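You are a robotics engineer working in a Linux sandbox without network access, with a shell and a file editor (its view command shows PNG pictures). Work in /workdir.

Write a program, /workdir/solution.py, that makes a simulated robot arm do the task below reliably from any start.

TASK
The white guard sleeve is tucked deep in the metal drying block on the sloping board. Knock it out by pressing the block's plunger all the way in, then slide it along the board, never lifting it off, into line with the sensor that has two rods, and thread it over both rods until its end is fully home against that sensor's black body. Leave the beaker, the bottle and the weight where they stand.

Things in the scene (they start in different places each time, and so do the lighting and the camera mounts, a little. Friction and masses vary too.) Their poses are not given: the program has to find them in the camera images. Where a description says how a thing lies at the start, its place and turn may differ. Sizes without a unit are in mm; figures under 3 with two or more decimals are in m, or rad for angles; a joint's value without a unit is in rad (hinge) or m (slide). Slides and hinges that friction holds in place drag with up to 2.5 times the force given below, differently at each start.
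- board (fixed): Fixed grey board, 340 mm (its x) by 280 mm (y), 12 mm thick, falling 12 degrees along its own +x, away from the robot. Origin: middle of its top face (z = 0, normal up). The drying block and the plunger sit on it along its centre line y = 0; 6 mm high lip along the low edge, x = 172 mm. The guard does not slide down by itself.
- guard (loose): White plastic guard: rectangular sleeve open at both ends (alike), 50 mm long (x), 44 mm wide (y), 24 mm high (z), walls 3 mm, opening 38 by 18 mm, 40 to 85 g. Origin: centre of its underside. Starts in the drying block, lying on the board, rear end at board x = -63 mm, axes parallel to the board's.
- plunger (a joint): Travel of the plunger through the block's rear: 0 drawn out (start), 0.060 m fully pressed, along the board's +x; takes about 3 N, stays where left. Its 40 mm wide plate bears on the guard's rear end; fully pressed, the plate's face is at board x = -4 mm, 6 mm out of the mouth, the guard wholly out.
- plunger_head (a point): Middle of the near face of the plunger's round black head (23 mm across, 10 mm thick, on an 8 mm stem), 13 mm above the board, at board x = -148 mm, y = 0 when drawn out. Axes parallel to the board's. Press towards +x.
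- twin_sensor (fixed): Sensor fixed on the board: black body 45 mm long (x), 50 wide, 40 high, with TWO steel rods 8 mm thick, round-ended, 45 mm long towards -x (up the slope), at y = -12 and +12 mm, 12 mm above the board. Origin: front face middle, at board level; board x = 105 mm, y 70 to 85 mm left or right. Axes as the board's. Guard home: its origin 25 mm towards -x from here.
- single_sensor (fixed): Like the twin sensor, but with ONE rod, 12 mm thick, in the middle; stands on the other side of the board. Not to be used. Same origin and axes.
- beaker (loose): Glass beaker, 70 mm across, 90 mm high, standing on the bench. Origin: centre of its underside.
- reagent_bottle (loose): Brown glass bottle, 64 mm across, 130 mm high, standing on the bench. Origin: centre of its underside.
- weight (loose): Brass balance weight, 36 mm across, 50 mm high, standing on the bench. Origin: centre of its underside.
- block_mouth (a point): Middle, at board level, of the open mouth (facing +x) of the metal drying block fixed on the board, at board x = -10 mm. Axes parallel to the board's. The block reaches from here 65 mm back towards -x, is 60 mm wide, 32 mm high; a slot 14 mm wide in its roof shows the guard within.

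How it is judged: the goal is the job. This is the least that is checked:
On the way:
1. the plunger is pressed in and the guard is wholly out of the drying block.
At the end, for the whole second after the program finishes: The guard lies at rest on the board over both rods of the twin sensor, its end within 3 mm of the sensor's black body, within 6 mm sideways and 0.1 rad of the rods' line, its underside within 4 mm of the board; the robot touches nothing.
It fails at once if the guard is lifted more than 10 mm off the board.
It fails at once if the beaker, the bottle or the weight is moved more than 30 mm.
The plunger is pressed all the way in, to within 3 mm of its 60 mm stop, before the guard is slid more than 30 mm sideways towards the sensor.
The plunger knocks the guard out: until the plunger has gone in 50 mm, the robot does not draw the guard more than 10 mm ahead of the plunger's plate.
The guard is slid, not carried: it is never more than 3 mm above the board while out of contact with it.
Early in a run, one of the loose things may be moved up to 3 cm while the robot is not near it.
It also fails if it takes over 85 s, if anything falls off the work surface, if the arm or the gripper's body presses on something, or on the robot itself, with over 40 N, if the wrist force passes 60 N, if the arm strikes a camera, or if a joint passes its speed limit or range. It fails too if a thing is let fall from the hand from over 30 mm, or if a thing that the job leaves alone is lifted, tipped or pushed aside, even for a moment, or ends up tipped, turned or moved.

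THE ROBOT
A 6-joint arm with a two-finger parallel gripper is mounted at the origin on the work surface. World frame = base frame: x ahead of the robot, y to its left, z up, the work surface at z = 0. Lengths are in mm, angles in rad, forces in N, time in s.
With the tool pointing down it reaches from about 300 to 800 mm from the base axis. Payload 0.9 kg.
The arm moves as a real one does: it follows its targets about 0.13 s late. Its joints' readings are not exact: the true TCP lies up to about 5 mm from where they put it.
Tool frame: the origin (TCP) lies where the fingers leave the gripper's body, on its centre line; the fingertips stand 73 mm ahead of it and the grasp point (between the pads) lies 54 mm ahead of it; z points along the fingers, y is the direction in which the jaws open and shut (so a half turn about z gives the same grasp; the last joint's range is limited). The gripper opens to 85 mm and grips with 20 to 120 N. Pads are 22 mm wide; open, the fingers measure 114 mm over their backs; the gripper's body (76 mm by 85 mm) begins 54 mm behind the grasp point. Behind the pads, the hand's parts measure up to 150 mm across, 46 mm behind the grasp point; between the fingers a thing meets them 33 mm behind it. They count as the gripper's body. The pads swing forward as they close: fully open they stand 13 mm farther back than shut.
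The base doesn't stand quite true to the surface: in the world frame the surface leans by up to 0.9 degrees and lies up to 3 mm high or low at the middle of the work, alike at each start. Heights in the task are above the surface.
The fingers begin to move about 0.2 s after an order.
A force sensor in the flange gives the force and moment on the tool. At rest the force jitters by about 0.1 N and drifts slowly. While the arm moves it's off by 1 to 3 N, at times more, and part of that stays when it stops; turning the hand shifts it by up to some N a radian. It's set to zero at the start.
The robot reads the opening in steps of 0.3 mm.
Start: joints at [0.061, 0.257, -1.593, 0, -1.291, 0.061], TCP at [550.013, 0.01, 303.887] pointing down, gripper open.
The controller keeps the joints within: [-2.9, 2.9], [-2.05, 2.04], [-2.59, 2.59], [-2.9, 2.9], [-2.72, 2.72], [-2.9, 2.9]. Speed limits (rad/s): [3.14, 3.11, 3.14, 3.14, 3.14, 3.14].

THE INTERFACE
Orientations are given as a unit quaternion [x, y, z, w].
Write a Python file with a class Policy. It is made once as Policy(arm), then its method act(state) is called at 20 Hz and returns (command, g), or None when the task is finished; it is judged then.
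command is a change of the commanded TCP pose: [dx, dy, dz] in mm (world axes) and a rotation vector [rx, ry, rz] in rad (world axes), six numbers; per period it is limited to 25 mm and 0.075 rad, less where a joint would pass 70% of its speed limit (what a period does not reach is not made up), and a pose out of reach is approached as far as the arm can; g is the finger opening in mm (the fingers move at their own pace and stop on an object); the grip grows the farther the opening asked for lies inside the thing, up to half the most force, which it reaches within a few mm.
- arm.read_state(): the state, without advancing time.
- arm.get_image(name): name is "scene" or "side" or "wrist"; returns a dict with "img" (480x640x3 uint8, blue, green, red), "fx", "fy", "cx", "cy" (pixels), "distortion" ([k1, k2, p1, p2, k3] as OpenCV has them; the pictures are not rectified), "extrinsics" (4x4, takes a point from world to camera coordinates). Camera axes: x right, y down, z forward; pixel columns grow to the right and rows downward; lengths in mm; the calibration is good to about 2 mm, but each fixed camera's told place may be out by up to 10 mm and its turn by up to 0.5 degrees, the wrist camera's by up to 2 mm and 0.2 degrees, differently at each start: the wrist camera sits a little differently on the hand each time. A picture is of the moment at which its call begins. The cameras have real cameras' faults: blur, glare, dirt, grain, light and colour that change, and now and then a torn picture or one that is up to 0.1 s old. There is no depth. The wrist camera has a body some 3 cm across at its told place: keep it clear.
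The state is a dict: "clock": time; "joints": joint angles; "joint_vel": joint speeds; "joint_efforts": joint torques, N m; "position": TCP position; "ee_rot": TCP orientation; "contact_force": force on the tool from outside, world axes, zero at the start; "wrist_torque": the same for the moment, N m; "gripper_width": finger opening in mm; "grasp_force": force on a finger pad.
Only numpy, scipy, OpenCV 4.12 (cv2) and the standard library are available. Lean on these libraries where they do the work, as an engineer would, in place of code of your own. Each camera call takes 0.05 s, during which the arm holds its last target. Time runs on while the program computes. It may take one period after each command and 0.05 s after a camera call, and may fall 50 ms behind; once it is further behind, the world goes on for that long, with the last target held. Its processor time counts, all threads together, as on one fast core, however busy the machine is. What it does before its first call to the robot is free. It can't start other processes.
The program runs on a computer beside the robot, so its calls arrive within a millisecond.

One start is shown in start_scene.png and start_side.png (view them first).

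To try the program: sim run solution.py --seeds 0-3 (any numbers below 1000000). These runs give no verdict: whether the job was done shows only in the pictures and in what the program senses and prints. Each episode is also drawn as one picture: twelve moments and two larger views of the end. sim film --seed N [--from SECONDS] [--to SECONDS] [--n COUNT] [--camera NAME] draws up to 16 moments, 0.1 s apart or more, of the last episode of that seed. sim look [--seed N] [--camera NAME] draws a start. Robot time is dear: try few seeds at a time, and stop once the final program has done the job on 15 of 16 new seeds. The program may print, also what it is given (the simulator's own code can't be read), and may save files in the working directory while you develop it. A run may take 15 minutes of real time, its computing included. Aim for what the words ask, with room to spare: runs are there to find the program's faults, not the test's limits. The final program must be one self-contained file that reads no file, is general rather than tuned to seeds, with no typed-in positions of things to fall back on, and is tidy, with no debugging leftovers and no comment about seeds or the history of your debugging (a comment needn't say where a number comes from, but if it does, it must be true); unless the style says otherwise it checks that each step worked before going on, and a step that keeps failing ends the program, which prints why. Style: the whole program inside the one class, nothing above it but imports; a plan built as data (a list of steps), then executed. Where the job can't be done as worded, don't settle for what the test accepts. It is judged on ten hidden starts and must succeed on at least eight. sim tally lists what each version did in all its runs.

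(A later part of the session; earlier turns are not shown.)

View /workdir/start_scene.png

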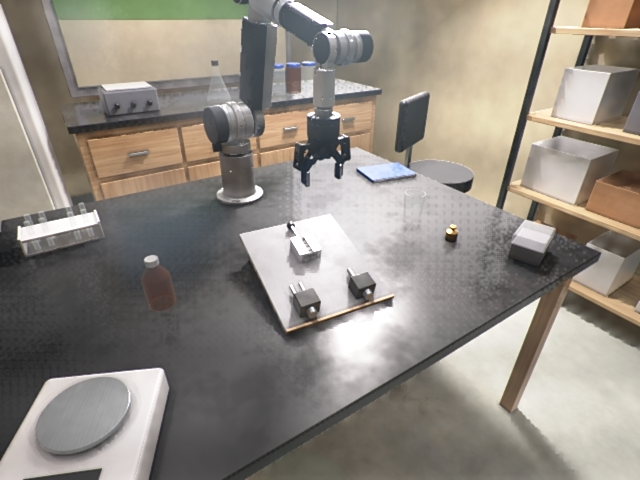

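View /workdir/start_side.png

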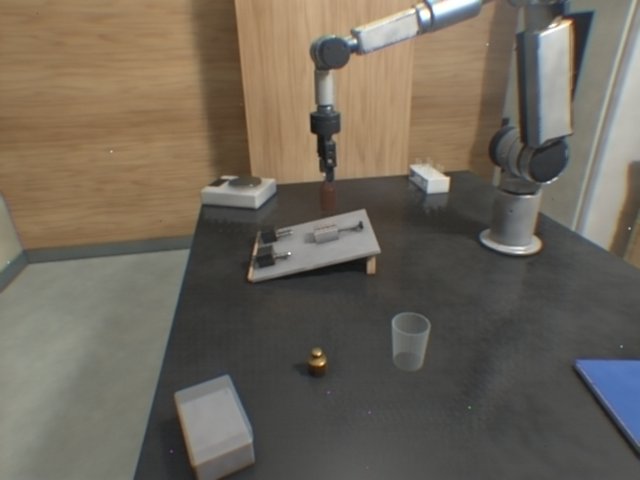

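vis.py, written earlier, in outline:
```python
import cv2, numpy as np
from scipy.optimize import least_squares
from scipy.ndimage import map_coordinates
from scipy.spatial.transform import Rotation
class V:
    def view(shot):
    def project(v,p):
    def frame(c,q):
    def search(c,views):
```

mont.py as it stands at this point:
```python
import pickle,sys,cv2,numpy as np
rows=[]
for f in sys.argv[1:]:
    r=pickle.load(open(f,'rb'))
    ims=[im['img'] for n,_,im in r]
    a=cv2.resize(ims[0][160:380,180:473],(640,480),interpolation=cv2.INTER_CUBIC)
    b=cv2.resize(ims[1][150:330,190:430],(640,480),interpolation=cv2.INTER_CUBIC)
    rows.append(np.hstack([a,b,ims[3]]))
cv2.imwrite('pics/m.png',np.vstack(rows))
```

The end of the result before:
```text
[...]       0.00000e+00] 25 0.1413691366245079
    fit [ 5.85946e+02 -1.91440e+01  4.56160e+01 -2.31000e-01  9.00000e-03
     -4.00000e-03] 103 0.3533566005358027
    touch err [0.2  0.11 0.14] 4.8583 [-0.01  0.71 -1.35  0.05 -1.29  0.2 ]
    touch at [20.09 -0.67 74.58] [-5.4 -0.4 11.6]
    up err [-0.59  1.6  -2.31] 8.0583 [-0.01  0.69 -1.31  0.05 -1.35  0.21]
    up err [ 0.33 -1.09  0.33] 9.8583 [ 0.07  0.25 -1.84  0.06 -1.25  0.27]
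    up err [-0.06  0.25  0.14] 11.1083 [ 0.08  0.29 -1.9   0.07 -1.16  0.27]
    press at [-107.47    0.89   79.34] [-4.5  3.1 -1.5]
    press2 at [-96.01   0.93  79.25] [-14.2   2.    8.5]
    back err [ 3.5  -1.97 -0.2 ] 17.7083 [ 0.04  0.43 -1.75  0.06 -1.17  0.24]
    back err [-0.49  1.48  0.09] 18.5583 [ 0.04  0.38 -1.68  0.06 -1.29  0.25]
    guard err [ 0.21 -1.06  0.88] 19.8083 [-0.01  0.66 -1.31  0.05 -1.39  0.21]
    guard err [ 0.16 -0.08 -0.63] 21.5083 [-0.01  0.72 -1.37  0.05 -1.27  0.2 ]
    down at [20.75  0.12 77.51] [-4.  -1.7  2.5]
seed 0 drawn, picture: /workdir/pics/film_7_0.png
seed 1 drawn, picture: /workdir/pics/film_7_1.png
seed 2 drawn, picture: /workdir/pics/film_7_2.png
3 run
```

```bash
cd /workdir; cat > m2.py <<'E'
import pickle,sys,cv2,numpy as np
import matplotlib; matplotlib.use('Agg'); import matplotlib.pyplot as plt
E
python3 m2.py; cat > m2.py <<'E'
import pickle,sys,cv2,numpy as np
from vis import *
np.set_printoptions(precision=2,suppress=True,linewidth=150)
rows=[]
for f in sys.argv[1:]:
    d=pickle.load(open(f,'rb')); r=d['rec']
    ims=[cv2.putText(im['img'].copy(),n,(5,20),0,.7,(0,0,255),2) for n,_,im in r]
    rows.append(np.vstack([ims[i] for i in (3,4,6,9,11)]))
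cv2.imwrite('pics/m.png',cv2.resize(np.hstack(rows),None,fx=.85,fy=.85,interpolation=cv2.INTER_AREA))
R,o=V.frame(d['q']); L=d['log']; c0=L[0][1]['position']
for ph,st,c in L:
    if ph in('touch','press','press2','grip','down'): print(ph,round(st['clock'],2),R.T@(st['position']-o),R.T@(c0+c-o),R.T@st['contact_force'],round(st['gripper_width'],1),round(st['grasp_force'],1))
E
python3 m2.py data/e0*
```

View /workdir/pics/m.png

```text
touch 3.7 [ 32.78  16.04 200.56] [ 32.5   15.85 198.91] [ 0.47  0.07 -0.28] 85.1 0.0
touch 3.75 [ 32.77  16.04 200.54] [ 32.17  15.45 196.07] [ 0.71  0.13 -0.54] 85.1 0.0
touch 3.8 [ 32.77  16.03 200.55] [ 31.65  14.79 191.44] [ 0.59  0.05 -0.39] 85.1 0.0
touch 3.85 [ 32.74  16.02 200.51] [ 30.94  13.9  185.18] [ 0.49 -0.05  0.57] 85.1 0.0
touch 3.9 [ 32.91  15.98 198.77] [ 30.07  12.8  177.51] [ 1.57 -0.21  0.39] 85.1 0.0
touch 3.95 [ 32.69  15.71 194.36] [ 29.06  11.55 168.68] [1.1  0.57 0.46] 79.5 0.0
touch 4.0 [ 31.89  15.   187.92] [ 27.96  10.17 159.  ] [0.04 0.86 0.25] 72.8 0.0
touch 4.05 [ 30.84  14.07 180.15] [ 26.8    8.71 148.79] [1.43 0.33 0.35] 65.8 0.0
touch 4.1 [ 29.68  13.06 171.7 ] [ 25.63   7.23 138.4 ] [ 1.84 -0.63  0.4 ] 58.6 0.0
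touch 4.15 [ 28.55  11.81 162.82] [ 24.47   5.78 128.19] [ 1.64 -0.09 -0.02] 51.1 0.0
touch 4.2 [ 27.37  10.38 153.69] [ 23.37   4.4  118.51] [ 1.99 -0.41  1.62] 43.5 0.0
touch 4.25 [ 26.18   8.95 144.18] [ 22.36   3.14 109.68] [ 1.87 -0.7   1.29] 35.7 0.0
touch 4.3 [ 25.     7.51 134.39] [ 21.49   2.04 102.  ] [ 1.94 -0.14  0.19] 27.6 0.0
touch 4.35 [ 23.85   6.12 124.72] [20.78  1.15 95.75] [ 1.94 -1.06 -1.45] 19.8 0.0
touch 4.4 [ 22.74   4.81 115.66] [20.26  0.49 91.12] [ 0.17  0.18 -0.67] 11.7 0.0
touch 4.45 [ 21.77   3.65 107.59] [19.93  0.09 88.27] [ 1.98  0.61 -1.2 ] 4.2 0.0
touch 4.5 [ 20.98   2.59 100.79] [19.83 -0.05 87.32] [ 1.45 -0.13 -0.81] 0.3 0.0
touch 4.55 [20.42  1.66 95.45] [19.83 -0.05 87.32] [ 1.73  1.17 -1.08] 0.0 0.0
touch 4.6 [20.02  1.   91.78] [19.83 -0.05 87.32] [ 1.32  0.45 -0.5 ] 0.0 0.0
touch 4.65 [19.87  0.62 89.76] [19.83 -0.05 87.32] [ 1.21 -0.04 -0.78] 0.0 0.0
touch 4.7 [19.92  0.44 88.96] [19.83 -0.05 87.32] [ 0.71  0.07 -0.08] 0.0 0.0
touch 4.75 [20.03  0.37 88.75] [19.83 -0.05 87.32] [ 1.  -0.2  0.3] 0.0 0.0
touch 4.8 [20.1   0.32 88.67] [19.83 -0.05 87.32] [ 1.06  0.21 -0.25] 0.0 0.0
touch 4.85 [20.11  0.28 88.61] [19.83 -0.05 87.32] [ 1.18 -0.16 -0.21] 0.0 0.0
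touch 4.9 [20.08  0.23 88.52] [19.83 -0.05 87.32] [ 1.11  0.22 -0.18] 0.0 0.0
touch 4.95 [20.05  0.18 88.45] [19.83 -0.05 86.92] [ 1.09  0.39 -0.29] 0.0 0.0
touch 5.05 [20.    0.13 88.36] [19.83 -0.05 86.52] [ 0.79  0.03 -0.19] 0.0 0.0
touch 5.1 [20.    0.1  88.19] [19.83 -0.05 86.12] [ 0.77 -0.   -0.5 ] 0.0 0.0
touch 5.15 [19.99  0.08 87.8 ] [19.83 -0.05 85.72] [ 0.47 -0.36 -0.61] 0.0 0.0
touch 5.2 [19.97  0.05 87.34] [19.83 -0.05 85.32] [ 0.75 -0.61 -0.29] 0.0 0.0
touch 5.25 [19.95  0.01 86.85] [19.83 -0.05 84.92] [ 0.9  -0.99  0.16] 0.0 0.0
touch 5.3 [19.94 -0.01 86.4 ] [19.83 -0.05 84.52] [ 1.4   0.07 -0.18] 0.0 0.0
touch 5.35 [19.93 -0.03 85.98] [19.83 -0.05 84.12] [0.99 0.38 0.35] 0.0 0.0
touch 5.4 [19.93 -0.06 85.59] [19.83 -0.05 83.72] [ 0.89  0.36 -0.47] 0.0 0.0
touch 5.45 [19.94 -0.07 85.2 ] [19.83 -0.05 83.32] [ 1.   -0.2   0.24] 0.0 0.0
touch 5.5 [19.95 -0.09 84.8 ] [19.83 -0.05 82.92] [ 1.03 -0.33 -0.27] 0.0 0.0
touch 5.55 [19.94 -0.1  84.41] [19.83 -0.05 82.52] [ 1.22 -0.03  0.54] 0.0 0.0
touch 5.6 [19.94 -0.12 84.02] [19.83 -0.05 82.12] [ 0.95 -0.25 -0.04] 0.0 0.0
touch 5.65 [19.95 -0.14 83.62] [19.83 -0.05 81.72] [ 0.69 -0.05  0.11] 0.0 0.0
touch 5.7 [19.95 -0.16 83.23] [19.83 -0.05 81.32] [ 1.13 -0.26 -0.15] 0.0 0.0
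touch 5.75 [19.96 -0.17 82.83] [19.83 -0.05 80.92] [ 1.58 -0.23  0.19] 0.0 0.0
touch 5.8 [19.96 -0.19 82.43] [19.83 -0.05 80.52] [ 1.28  0.15 -0.11] 0.0 0.0
touch 5.85 [19.97 -0.21 82.04] [19.83 -0.05 80.12] [ 1.38  0.25 -0.19] 0.0 0.0
touch 5.9 [19.97 -0.23 81.62] [19.83 -0.05 79.72] [ 1.4  -0.22  0.28] 0.0 0.0
touch 5.95 [19.98 -0.24 81.23] [19.83 -0.05 79.32] [ 1.9 -0.   0.1] 0.0 0.0
touch 6.0 [19.98 -0.27 80.84] [19.83 -0.05 78.92] [1.73 0.49 0.4 ] 0.0 0.0
touch 6.05 [19.98 -0.29 80.43] [19.83 -0.05 78.52] [1.14 0.15 0.06] 0.0 0.0
touch 6.1 [19.99 -0.3  80.04] [19.83 -0.05 78.12] [ 1.2   0.89 -0.15] 0.0 0.0
touch 6.15 [19.99 -0.31 79.64] [19.83 -0.05 77.72] [ 1.43  0.47 -0.2 ] 0.0 0.0
touch 6.2 [20.   -0.34 79.24] [19.83 -0.05 77.32] [1.52 0.36 0.04] 0.0 0.0
touch 6.25 [20.   -0.35 78.84] [19.83 -0.05 76.92] [ 1.29  0.07 -0.22] 0.0 0.0
touch 6.3 [20.   -0.37 78.43] [19.83 -0.05 76.52] [ 1.24  0.05 -0.27] 0.0 0.0
touch 6.35 [20.01 -0.39 78.04] [19.83 -0.05 76.12] [1.37 0.5  0.17] 0.0 0.0
touch 6.4 [20.01 -0.41 77.64] [19.83 -0.05 75.72] [ 1.51  0.16 -0.16] 0.0 0.0
touch 6.45 [20.02 -0.42 77.24] [19.83 -0.05 75.32] [1.27 0.41 0.03] 0.0 0.0
touch 6.5 [20.02 -0.45 76.85] [19.83 -0.05 74.92] [1.01 0.19 0.1 ] 0.0 0.0
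touch 6.55 [20.02 -0.47 76.44] [19.83 -0.05 74.52] [ 1.03 -0.19  0.03] 0.0 0.0
touch 6.6 [20.03 -0.49 76.05] [19.83 -0.05 74.12] [ 1.16 -0.06  0.21] 0.0 0.0
touch 6.65 [20.04 -0.5  75.65] [19.83 -0.05 73.72] [ 1.31  0.21 -0.02] 0.0 0.0
touch 6.7 [20.04 -0.52 75.25] [19.83 -0.05 73.32] [1.44 0.68 0.27] 0.0 0.0
touch 6.75 [20.05 -0.53 74.86] [19.83 -0.05 72.92] [1.09 0.61 0.3 ] 0.0 0.0
touch 6.8 [20.05 -0.55 74.46] [19.83 -0.05 72.52] [ 0.62  0.34 -0.07] 0.0 0.0
touch 6.85 [20.05 -0.58 74.06] [19.83 -0.05 72.12] [1.22 0.44 0.03] 0.0 0.0
touch 6.9 [20.06 -0.59 73.66] [19.83 -0.05 71.72] [0.41 0.24 0.63] 0.0 0.0
touch 6.95 [20.08 -0.6  73.32] [19.83 -0.05 71.32] [-0.45  0.91  4.5 ] 0.0 2.2
touch 7.0 [20.08 -0.6  73.32] [19.83 -0.05 70.92] [-0.86  1.1   5.24] 0.0 2.7
touch 7.05 [20.08 -0.6  73.29] [19.83 -0.05 70.92] [-1.74  0.55  6.84] 0.0 3.3
touch 7.1 [20.08 -0.59 73.29] [19.83 -0.05 70.92] [-2.88  1.01  9.2 ] 0.0 4.6
touch 7.15 [20.08 -0.6  73.27] [19.83 -0.05 70.92] [-3.36  0.74  9.93] 0.0 5.1
touch 7.2 [20.08 -0.6  73.27] [19.83 -0.05 70.92] [-3.5   0.98 10.41] 0.0 5.3
touch 7.25 [20.08 -0.59 73.27] [19.83 -0.05 70.92] [-3.67  0.75 10.59] 0.0 5.4
touch 7.3 [20.08 -0.59 73.28] [19.83 -0.05 70.92] [-3.64  0.91 10.84] 0.0 5.4
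touch 7.35 [20.08 -0.6  73.29] [19.83 -0.05 70.92] [-3.68  1.16 11.09] 0.0 5.4
touch 7.4 [20.08 -0.59 73.27] [19.83 -0.05 70.92] [-3.67  0.73 10.98] 0.0 5.5
press 11.35 [-168.14    0.23   80.14] [-167.04    0.15   79.46] [ 0.98 -0.22 -0.66] 0.0 0.0
press 11.45 [-168.16    0.21   80.12] [-165.79    0.15   79.46] [ 0.9  -0.19 -0.66] 0.0 0.0
press 11.5 [-168.16    0.21   79.93] [-164.54    0.15   79.46] [ 0.98 -0.14 -0.94] 0.0 0.0
press 11.55 [-168.18    0.15   79.26] [-163.29    0.15   79.46] [ 1.11  0.31 -0.11] 0.0 0.0
press 11.6 [-167.96    0.18   78.41] [-162.04    0.15   79.46] [ 0.43 -0.07 -0.19] 0.0 0.0
press 11.65 [-166.96    0.53   78.19] [-160.79    0.15   79.46] [0.84 0.03 0.55] 0.0 0.0
press 11.7 [-165.5     1.02   78.38] [-159.54    0.15   79.46] [ 1.02 -0.36 -0.05] 0.0 0.0
press 11.75 [-163.91    1.31   78.7 ] [-158.29    0.15   79.46] [ 1.47 -0.79 -0.01] 0.0 0.0
press 11.8 [-162.35    1.37   78.98] [-157.04    0.15   79.46] [ 1.25  0.36 -0.1 ] 0.0 0.0
press 11.85 [-160.82    1.31   79.2 ] [-155.79    0.15   79.46] [ 0.92 -0.53 -0.24] 0.0 0.0
press 11.9 [-159.36    1.2    79.36] [-154.54    0.15   79.46] [ 1.97 -0.04 -0.34] 0.0 0.0
press 11.95 [-157.93    1.08   79.48] [-153.29    0.15   79.46] [ 2.33  0.18 -0.45] 0.0 0.0
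press 12.0 [-156.64    0.98   79.55] [-152.04    0.15   79.46] [-5.98  0.36  1.44] 0.0 3.0
press 12.05 [-155.55    0.92   79.5 ] [-150.79    0.15   79.46] [-5.55  1.6   2.52] -0.0 2.8
press 12.1 [-154.35    0.93   79.53] [-149.54    0.15   79.46] [-4.83  1.02  1.79] -0.0 2.9
press 12.15 [-153.12    0.9    79.52] [-148.29    0.15   79.46] [-4.05  1.19  2.13] -0.0 2.9
press 12.2 [-151.87    0.9    79.52] [-147.04    0.15   79.46] [-4.78  0.7   2.55] -0.0 2.9
press 12.25 [-150.63    0.9    79.52] [-145.79    0.15   79.46] [-5.34  1.16  2.55] -0.0 2.9
press 12.3 [-149.42    0.89   79.51] [-144.54    0.15   79.46] [-5.7   0.61  2.14] -0.0 2.9
press 12.35 [-148.16    0.88   79.51] [-143.29    0.15   79.46] [-5.21  1.06  2.6 ] -0.0 2.9
press 12.4 [-146.9     0.87   79.51] [-142.04    0.15   79.46] [-5.89  0.42  2.04] -0.0 2.9
press 12.45 [-145.65    0.86   79.51] [-140.79    0.15   79.46] [-5.65  0.38  2.55] -0.0 2.9
press 12.5 [-144.4     0.85   79.51] [-139.54    0.15   79.46] [-4.42  1.01  2.73] -0.0 2.9
press 12.55 [-143.15    0.84   79.51] [-138.29    0.15   79.46] [-4.9   0.85  2.98] -0.0 2.9
press 12.6 [-141.9     0.83   79.5 ] [-137.04    0.15   79.46] [-4.51  1.11  2.94] -0.0 2.9
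press 12.65 [-140.65    0.83   79.51] [-135.79    0.15   79.46] [-4.79  0.61  2.65] -0.0 2.9
press 12.7 [-139.4     0.83   79.51] [-134.54    0.15   79.46] [-4.77  0.01  2.42] -0.0 2.9
press 12.75 [-138.15    0.83   79.51] [-133.29    0.15   79.46] [-5.59  0.19  2.99] -0.0 2.9
press 12.8 [-136.9     0.81   79.51] [-132.04    0.15   79.46] [-4.76  0.97  2.44] -0.0 2.9
press 12.85 [-135.65    0.81   79.51] [-130.79    0.15   79.46] [-5.09  0.13  2.71] -0.0 2.9
press 12.9 [-134.41    0.8    79.5 ] [-129.54    0.15   79.46] [-4.89  0.01  2.43] -0.0 2.9
press 12.95 [-133.15    0.8    79.51] [-128.29    0.15   79.46] [-4.76 -0.7   2.85] -0.0 2.9
press 13.0 [-131.91    0.79   79.51] [-127.04    0.15   79.46] [-4.41 -0.35  2.81] -0.0 2.9
press 13.05 [-130.65    0.78   79.5 ] [-125.79    0.15   79.46] [-4.45 -0.28  2.78] -0.0 2.9
press 13.1 [-129.4     0.78   79.5 ] [-124.54    0.15   79.46] [-4.62  0.68  2.28] -0.0 2.9
press 13.15 [-128.16    0.77   79.49] [-123.29    0.15   79.46] [-4.25 -0.07  2.55] -0.0 2.9
press 13.2 [-126.9     0.77   79.51] [-122.04    0.15   79.46] [-5.09 -0.12  2.96] -0.0 2.9
press 13.25 [-125.65    0.76   79.5 ] [-120.79    0.15   79.46] [-5.07 -0.34  2.13] -0.0 2.9
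press 13.3 [-124.4     0.75   79.49] [-119.54    0.15   79.46] [-4.47 -0.88  1.86] -0.0 2.9
press 13.35 [-123.15    0.74   79.51] [-118.29    0.15   79.46] [-5.18 -0.45  2.87] -0.0 2.9
press 13.4 [-121.9     0.73   79.5 ] [-117.04    0.15   79.46] [-5.61 -0.26  2.32] -0.0 2.9
press 13.45 [-120.65    0.73   79.5 ] [-115.79    0.15   79.46] [-6.22  0.41  2.89] -0.0 2.9
press 13.5 [-119.4     0.72   79.5 ] [-114.54    0.15   79.46] [-5.72  0.13  2.35] -0.0 2.9
press 13.55 [-118.16    0.72   79.49] [-113.29    0.15   79.46] [-5.43  0.34  2.27] -0.0 2.9
press 13.6 [-116.9     0.71   79.5 ] [-112.04    0.15   79.46] [-4.86 -0.42  2.28] -0.0 2.9
press 13.65 [-115.65    0.7    79.49] [-110.79    0.15   79.46] [-4.98 -0.93  1.78] -0.0 2.9
press 13.7 [-114.41    0.69   79.49] [-109.54    0.15   79.46] [-4.66 -0.64  2.29] -0.0 2.9
press 13.75 [-113.15    0.7    79.49] [-108.29    0.15   79.46] [-4.58 -0.14  2.5 ] -0.0 2.9
press 13.8 [-111.9     0.68   79.5 ] [-107.04    0.15   79.46] [-4.9  -0.85  2.94] -0.0 2.9
press 13.85 [-110.66    0.68   79.49] [-107.04    0.15   79.46] [-5.4  -0.28  2.94] -0.0 2.9
press 13.9 [-109.42    0.66   79.49] [-107.04    0.15   79.46] [-5.77 -0.25  2.88] -0.0 2.9
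press 13.95 [-108.37    0.65   79.47] [-107.04    0.15   79.46] [-6.16 -0.12  2.99] -0.0 2.8
press 14.0 [-107.77    0.63   79.49] [-107.04    0.15   79.46] [-5.37  0.93  2.86] -0.0 2.8
press 14.05 [-107.54    0.63   79.5 ] [-107.04    0.15   79.46] [-5.54  1.21  1.61] -0.0 2.8
press 14.1 [-107.5     0.63   79.51] [-107.04    0.15   79.46] [-5.58  1.32  1.26] -0.0 2.8
press 14.15 [-107.49    0.63   79.51] [-107.04    0.15   79.46] [-5.52  1.43  1.05] -0.0 2.8
press 14.2 [-107.49    0.62   79.51] [-107.04    0.15   79.46] [-5.24  1.38  1.  ] -0.0 2.8
press2 14.25 [-107.49    0.63   79.51] [-106.74    0.15   79.46] [-5.49  1.25  1.22] -0.0 2.8
press2 14.35 [-107.49    0.64   79.51] [-106.44    0.15   79.46] [-5.38  1.13  1.17] -0.0 2.8
press2 14.4 [-107.47    0.63   79.53] [-106.14    0.15   79.46] [-5.19  0.86  0.45] -0.0 2.8
press2 14.45 [-107.35    0.64   79.52] [-105.84    0.15   79.46] [-5.5   0.74  0.5 ] -0.0 2.8
press2 14.5 [-107.12    0.65   79.51] [-105.54    0.15   79.46] [-5.38  1.05  0.96] -0.0 2.8
press2 14.55 [-106.79    0.65   79.53] [-105.24    0.15   79.46] [-5.4   0.64  0.77] -0.0 2.8
press2 14.6 [-106.48    0.64   79.53] [-104.94    0.15   79.46] [-5.21  0.83  0.78] -0.0 2.8
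press2 14.65 [-106.18    0.64   79.53] [-104.64    0.15   79.46] [-5.05  0.38  0.52] -0.0 2.8
press2 14.7 [-105.89    0.63   79.51] [-104.34    0.15   79.46] [-4.89  0.52  0.6 ] -0.0 2.8
press2 14.75 [-105.59    0.63   79.52] [-104.04    0.15   79.46] [-5.12  0.23  0.55] -0.0 2.8
press2 14.8 [-105.29    0.62   79.52] [-103.74    0.15   79.46] [-4.95  0.69  0.6 ] -0.0 2.8
press2 14.85 [-104.97    0.62   79.52] [-103.44    0.15   79.46] [-4.92  0.46  0.58] -0.0 2.8
press2 14.9 [-104.63    0.62   79.52] [-103.14    0.15   79.46] [-4.92  0.25  0.62] -0.0 2.8
press2 14.95 [-104.31    0.63   79.53] [-102.84    0.15   79.46] [-4.84  0.46  0.44] -0.0 2.8
press2 15.0 [-104.06    0.62   79.52] [-102.54    0.15   79.46] [-5.    0.62  0.44] -0.0 2.8
press2 15.05 [-103.77    0.63   79.52] [-102.24    0.15   79.46] [-4.97  0.19  1.19] -0.0 2.8
press2 15.1 [-103.48    0.62   79.51] [-101.94    0.15   79.46] [-5.1   0.68  1.18] -0.0 2.8
press2 15.15 [-103.19    0.62   79.52] [-101.64    0.15   79.46] [-5.72  0.11  0.74] -0.0 2.8
press2 15.2 [-102.88    0.61   79.52] [-101.34    0.15   79.46] [-5.19  0.17  1.07] -0.0 2.8
press2 15.25 [-102.57    0.62   79.52] [-101.04    0.15   79.46] [-5.06  0.51  1.17] -0.0 2.8
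press2 15.3 [-102.24    0.61   79.51] [-100.74    0.15   79.46] [-4.82  0.09  0.9 ] -0.0 2.8
press2 15.35 [-101.92    0.61   79.51] [-100.44    0.15   79.46] [-4.6  -0.03  0.82] -0.0 2.8
press2 15.4 [-101.67    0.61   79.53] [-100.14    0.15   79.46] [-5.    0.21  0.8 ] -0.0 2.8
press2 15.45 [-101.38    0.61   79.51] [-99.84   0.15  79.46] [-4.84  0.43  0.93] -0.0 2.8
press2 15.5 [-101.09    0.61   79.51] [-99.54   0.15  79.46] [-4.95 -0.25  0.9 ] -0.0 2.8
press2 15.55 [-100.79    0.61   79.52] [-99.24   0.15  79.46] [-4.91 -0.66  0.44] -0.0 2.8
press2 15.6 [-100.48    0.59   79.52] [-98.94   0.15  79.46] [-4.56 -0.15  0.87] -0.0 2.8
press2 15.65 [-100.15    0.6    79.52] [-98.64   0.15  79.46] [-3.95  0.1   0.62] -0.0 2.8
press2 15.7 [-99.83   0.6   79.52] [-98.34   0.15  79.46] [-4.47  0.68  1.02] -0.0 2.8
press2 15.75 [-99.52   0.6   79.51] [-98.04   0.15  79.46] [-3.86  0.66  0.76] -0.0 2.8
press2 15.8 [-99.27   0.59  79.52] [-97.74   0.15  79.46] [-4.52  0.96  0.56] -0.0 2.8
press2 15.85 [-98.98   0.6   79.52] [-97.44   0.15  79.46] [-4.9   0.55  0.85] -0.0 2.8
press2 15.9 [-98.69   0.59  79.51] [-97.14   0.15  79.46] [-4.75  0.63  0.69] -0.0 2.8
press2 15.95 [-98.39   0.6   79.52] [-96.84   0.15  79.46] [-4.94  0.98  0.78] -0.0 2.8
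press2 16.0 [-98.08   0.59  79.52] [-96.54   0.15  79.46] [-4.97  1.08  0.89] -0.0 2.8
press2 16.05 [-97.75   0.58  79.51] [-96.24   0.15  79.46] [-5.02  0.64  0.74] -0.0 2.8
press2 16.1 [-97.42   0.59  79.51] [-95.94   0.15  79.46] [-4.66  1.05  0.98] -0.0 2.8
press2 16.15 [-97.15   0.58  79.52] [-95.64   0.15  79.46] [-4.95  0.89  0.47] -0.0 2.8
press2 16.2 [-96.88   0.59  79.51] [-95.34   0.15  79.46] [-4.77  0.47  0.52] -0.0 2.8
press2 16.25 [-96.65   0.58  79.5 ] [-95.04   0.15  79.46] [-6.18  0.75  1.61] -0.0 3.4
press2 16.3 [-96.59   0.57  79.49] [-94.74   0.15  79.46] [-7.18  1.4   2.29] -0.0 4.0
press2 16.35 [-96.53   0.57  79.49] [-94.44   0.15  79.46] [-8.76  1.52  3.25] -0.0 4.5
press2 16.4 [-96.46   0.58  79.49] [-94.14   0.15  79.46] [-10.08   1.45   3.73] -0.0 5.1
press2 16.45 [-96.42   0.58  79.47] [-93.84   0.15  79.46] [-10.93   1.96   4.35] -0.0 5.7
press2 16.5 [-96.35   0.59  79.47] [-93.54   0.15  79.46] [-11.82   2.44   5.05] -0.0 6.3
press2 16.55 [-96.29   0.6   79.46] [-93.24   0.15  79.46] [-13.17   2.81   5.9 ] -0.0 6.8
press2 16.6 [-96.23   0.6   79.46] [-92.94   0.15  79.46] [-14.13   2.71   6.76] -0.0 7.4
press2 16.65 [-96.18   0.6   79.44] [-92.64   0.15  79.46] [-15.41   3.11   7.24] -0.0 8.0
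press2 16.7 [-96.12   0.6   79.44] [-92.34   0.15  79.46] [-16.62   3.32   7.75] -0.0 8.5
press2 16.75 [-96.06   0.61  79.44] [-92.34   0.15  79.46] [-17.92   3.69   8.46] -0.0 9.1
press2 16.8 [-96.     0.61  79.42] [-92.34   0.15  79.46] [-18.55   3.77   9.25] -0.0 9.7
press2 16.85 [-95.96   0.62  79.42] [-92.34   0.15  79.46] [-19.42   3.92   9.89] -0.0 10.0
press2 16.9 [-95.94   0.63  79.42] [-92.34   0.15  79.46] [-19.33   3.82  10.1 ] -0.0 10.1
press2 16.95 [-95.93   0.62  79.43] [-92.34   0.15  79.46] [-19.42   3.49  10.01] -0.0 10.2
press2 17.0 [-95.92   0.63  79.43] [-92.34   0.15  79.46] [-19.49   3.44   9.96] -0.0 10.2
press2 17.05 [-95.93   0.64  79.43] [-92.34   0.15  79.46] [-19.38   3.37   9.82] -0.0 10.2
press2 17.1 [-95.93   0.63  79.43] [-92.34   0.15  79.46] [-19.41   3.71   9.87] -0.0 10.2
grip 21.75 [20.33 -0.11 77.63] [20.1   0.04 76.85] [ 1.12  1.02 -0.49] 85.1 0.0
grip 21.85 [20.33 -0.1  77.63] [20.1   0.04 76.85] [ 1.38  0.68 -0.17] 85.1 0.0
grip 21.9 [20.32 -0.11 77.62] [20.1   0.04 76.85] [ 1.19  0.76 -0.32] 85.1 0.0
grip 21.95 [20.33 -0.11 77.62] [20.1   0.04 76.85] [ 1.17  0.53 -0.36] 85.1 0.0
grip 22.0 [20.33 -0.1  77.62] [20.1   0.04 76.85] [ 1.09  0.7  -0.13] 85.1 0.0
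grip 22.05 [20.33 -0.11 77.62] [20.1   0.04 76.85] [ 1.07  0.69 -0.14] 79.5 0.0
grip 22.1 [20.29 -0.02 77.6 ] [20.1   0.04 76.85] [1.07 0.57 0.02] 72.8 0.0
grip 22.15 [20.21  0.   77.51] [20.1   0.04 76.85] [ 1.07  0.68 -0.58] 65.8 0.0
grip 22.2 [20.15  0.   77.43] [20.1   0.04 76.85] [ 1.36  0.59 -0.4 ] 58.6 0.0
grip 22.25 [20.12 -0.   77.41] [20.1   0.04 76.85] [ 1.19  0.41 -0.52] 51.1 0.0
grip 22.3 [20.15  0.02 77.47] [20.1   0.04 76.85] [ 0.02  3.24 19.68] 43.5 17.7
grip 22.35 [20.39  0.09 77.75] [20.1   0.04 76.85] [ 0.09  1.25 19.21] 42.7 66.6
grip 22.4 [20.39  0.09 77.76] [20.1   0.04 76.85] [ 0.35  1.13 18.03] 42.7 66.5
grip 22.45 [20.38  0.1  77.75] [20.1   0.04 76.85] [ 0.52  1.12 17.94] 42.7 66.5
grip 22.5 [20.39  0.09 77.76] [20.1   0.04 76.85] [ 0.6   1.22 17.79] 42.7 66.5
grip 22.55 [20.38  0.09 77.76] [20.1   0.04 76.85] [ 0.5   1.05 17.59] 42.7 66.5
grip 22.6 [20.38  0.1  77.76] [20.1   0.04 76.85] [ 0.45  1.27 17.83] 42.7 66.5
grip 22.65 [20.39  0.09 77.76] [20.1   0.04 76.85] [ 0.51  0.98 17.96] 42.7 66.5
grip 22.7 [20.39  0.09 77.76] [20.1   0.04 76.85] [ 0.46  1.24 17.69] 42.7 66.5
grip 22.75 [20.39  0.09 77.76] [20.1   0.04 76.85] [ 0.63  1.26 17.73] 42.7 66.5
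grip 22.8 [20.39  0.09 77.76] [20.1   0.04 76.85] [ 0.51  1.24 17.82] 42.7 66.5
grip 22.85 [20.38  0.09 77.76] [20.1   0.04 76.85] [ 0.6   1.29 17.84] 42.7 66.5
grip 22.9 [20.38  0.1  77.76] [20.1   0.04 76.85] [ 0.53  1.06 17.84] 42.7 66.5
grip 22.95 [20.39  0.09 77.76] [20.1   0.04 76.85] [ 0.5   1.2  17.87] 42.7 66.5
grip 23.0 [20.39  0.1  77.76] [20.1   0.04 76.85] [ 0.57  1.13 17.88] 42.7 66.5
grip 23.05 [20.39  0.09 77.76] [20.1   0.04 76.85] [ 0.34  1.14 18.01] 42.7 66.5
grip 23.1 [20.38  0.1  77.76] [20.1   0.04 76.85] [ 0.45  1.29 17.79] 42.7 66.5
grip 23.15 [20.39  0.1  77.77] [20.1   0.04 76.85] [ 0.54  1.24 17.75] 42.7 66.5
grip 23.2 [20.39  0.09 77.76] [20.1   0.04 76.85] [ 0.39  1.14 17.91] 42.7 66.5
grip 23.25 [20.38  0.1  77.75] [20.1   0.04 76.85] [ 0.56  1.2  17.84] 42.7 66.5
down 23.3 [20.39  0.1  77.77] [20.1   0.04 76.75] [ 0.52  1.23 17.86] 42.7 66.5
down 23.4 [20.38  0.09 77.75] [20.1   0.04 76.65] [ 0.51  1.16 17.96] 42.7 66.5
down 23.45 [20.39  0.1  77.76] [20.1   0.04 76.55] [ 0.43  1.09 17.82] 42.7 66.5
down 23.5 [20.39  0.09 77.76] [20.1   0.04 76.45] [ 0.65  1.18 17.88] 42.7 66.5
down 23.55 [20.39  0.09 77.76] [20.1   0.04 76.35] [ 0.43  1.18 18.02] 42.7 66.5
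down 23.6 [20.39  0.09 77.76] [20.1   0.04 76.25] [ 0.44  1.34 17.91] 42.7 66.5
down 23.65 [20.39  0.1  77.76] [20.1   0.04 76.15] [ 0.5   0.84 17.85] 42.7 66.5
down 23.7 [20.38  0.1  77.76] [20.1   0.04 76.05] [ 0.52  1.08 18.14] 42.7 66.5
down 23.75 [20.38  0.1  77.76] [20.1   0.04 75.95] [-0.46  1.06 17.95] 42.7 66.5
down 23.8 [20.39  0.09 77.76] [20.1   0.04 75.85] [-0.18  1.01 18.29] 42.7 66.5
down 23.85 [20.38  0.09 77.75] [20.1   0.04 75.75] [-0.18  1.08 18.11] 42.7 66.5
down 23.9 [20.39  0.1  77.75] [20.1   0.04 75.65] [-0.82  1.04 18.63] 42.7 66.5
down 23.95 [20.39  0.1  77.75] [20.1   0.04 75.55] [-0.66  0.95 18.51] 42.7 66.5
down 24.0 [20.39  0.09 77.76] [20.1   0.04 75.45] [-0.97  0.77 18.41] 42.7 66.5
down 24.05 [20.39  0.1  77.76] [20.1   0.04 75.35] [-1.3   0.86 18.72] 42.7 66.5
down 24.1 [20.39  0.1  77.75] [20.1   0.04 75.25] [-1.41  0.67 18.82] 42.7 66.5
down 24.15 [20.39  0.1  77.76] [20.1   0.04 75.15] [-1.49  0.71 19.13] 42.7 66.5
down 24.2 [20.4   0.11 77.76] [20.1   0.04 75.05] [-1.91  0.65 19.27] 42.7 66.5
down 24.25 [20.4   0.1  77.76] [20.1   0.04 74.95] [-1.98  0.73 19.32] 42.7 66.5
down 24.3 [20.39  0.1  77.75] [20.1   0.04 74.85] [-2.48  0.4  19.49] 42.7 66.6
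down 24.35 [20.39  0.1  77.75] [20.1   0.04 74.75] [-2.53  0.61 19.39] 42.7 66.6
down 24.4 [20.39  0.1  77.75] [20.1   0.04 74.65] [-2.61  0.38 19.4 ] 42.7 66.6
down 24.45 [20.4   0.09 77.75] [20.1   0.04 74.55] [-3.09  0.33 19.77] 42.7 66.6
down 24.5 [20.39  0.09 77.75] [20.1   0.04 74.45] [-3.23  0.2  19.82] 42.7 66.6
down 24.55 [20.4   0.1  77.75] [20.1   0.04 74.35] [-3.22  0.27 19.86] 42.7 66.6
down 24.6 [20.39  0.1  77.74] [20.1   0.04 74.25] [-3.79  0.36 20.22] 42.7 66.7
down 24.65 [20.4   0.1  77.75] [20.1   0.04 74.15] [-4.1   0.22 20.29] 42.7 66.7
down 24.7 [20.4   0.1  77.75] [20.1   0.04 74.05] [-4.53  0.15 20.19] 42.7 66.7
down 24.75 [20.4   0.1  77.75] [20.1   0.04 73.95] [-4.63  0.09 20.5 ] 42.7 66.7
down 24.8 [20.4   0.09 77.75] [20.1   0.04 73.85] [-4.52  0.58 20.55] 42.7 66.7
down 24.85 [20.51  0.12 77.76] [20.1   0.04 73.85] [-3.94 -0.7  20.03] 42.7 66.7
down 24.9 [20.58  0.12 77.75] [20.1   0.04 73.85] [-4.23 -0.91 20.36] 42.7 66.7
down 24.95 [20.57  0.12 77.76] [20.1   0.04 73.85] [-4.1  -0.98 20.26] 42.7 66.7
down 25.0 [20.58  0.13 77.74] [20.1   0.04 73.85] [-4.53 -0.85 20.3 ] 42.7 66.7
down 25.05 [20.58  0.12 77.74] [20.1   0.04 73.85] [-4.16 -0.9  20.37] 42.7 66.7
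down 25.1 [20.57  0.13 77.75] [20.1   0.04 73.85] [-4.44 -1.14 20.35] 42.7 66.7
down 25.15 [20.58  0.13 77.75] [20.1   0.04 73.85] [-4.27 -0.9  20.19] 42.7 66.7
down 25.2 [20.58  0.13 77.75] [20.1   0.04 73.85] [-4.34 -0.84 20.37] 42.7 66.7
Traceback (most recent call last):
  File "/workdir/m2.py", line 2, in <module>
    import matplotlib; matplotlib.use('Agg'); import matplotlib.pyplot as plt
    ^^^^^^^^^^^^^^^^^
ModuleNotFoundError: No module named 'matplotlib'
```

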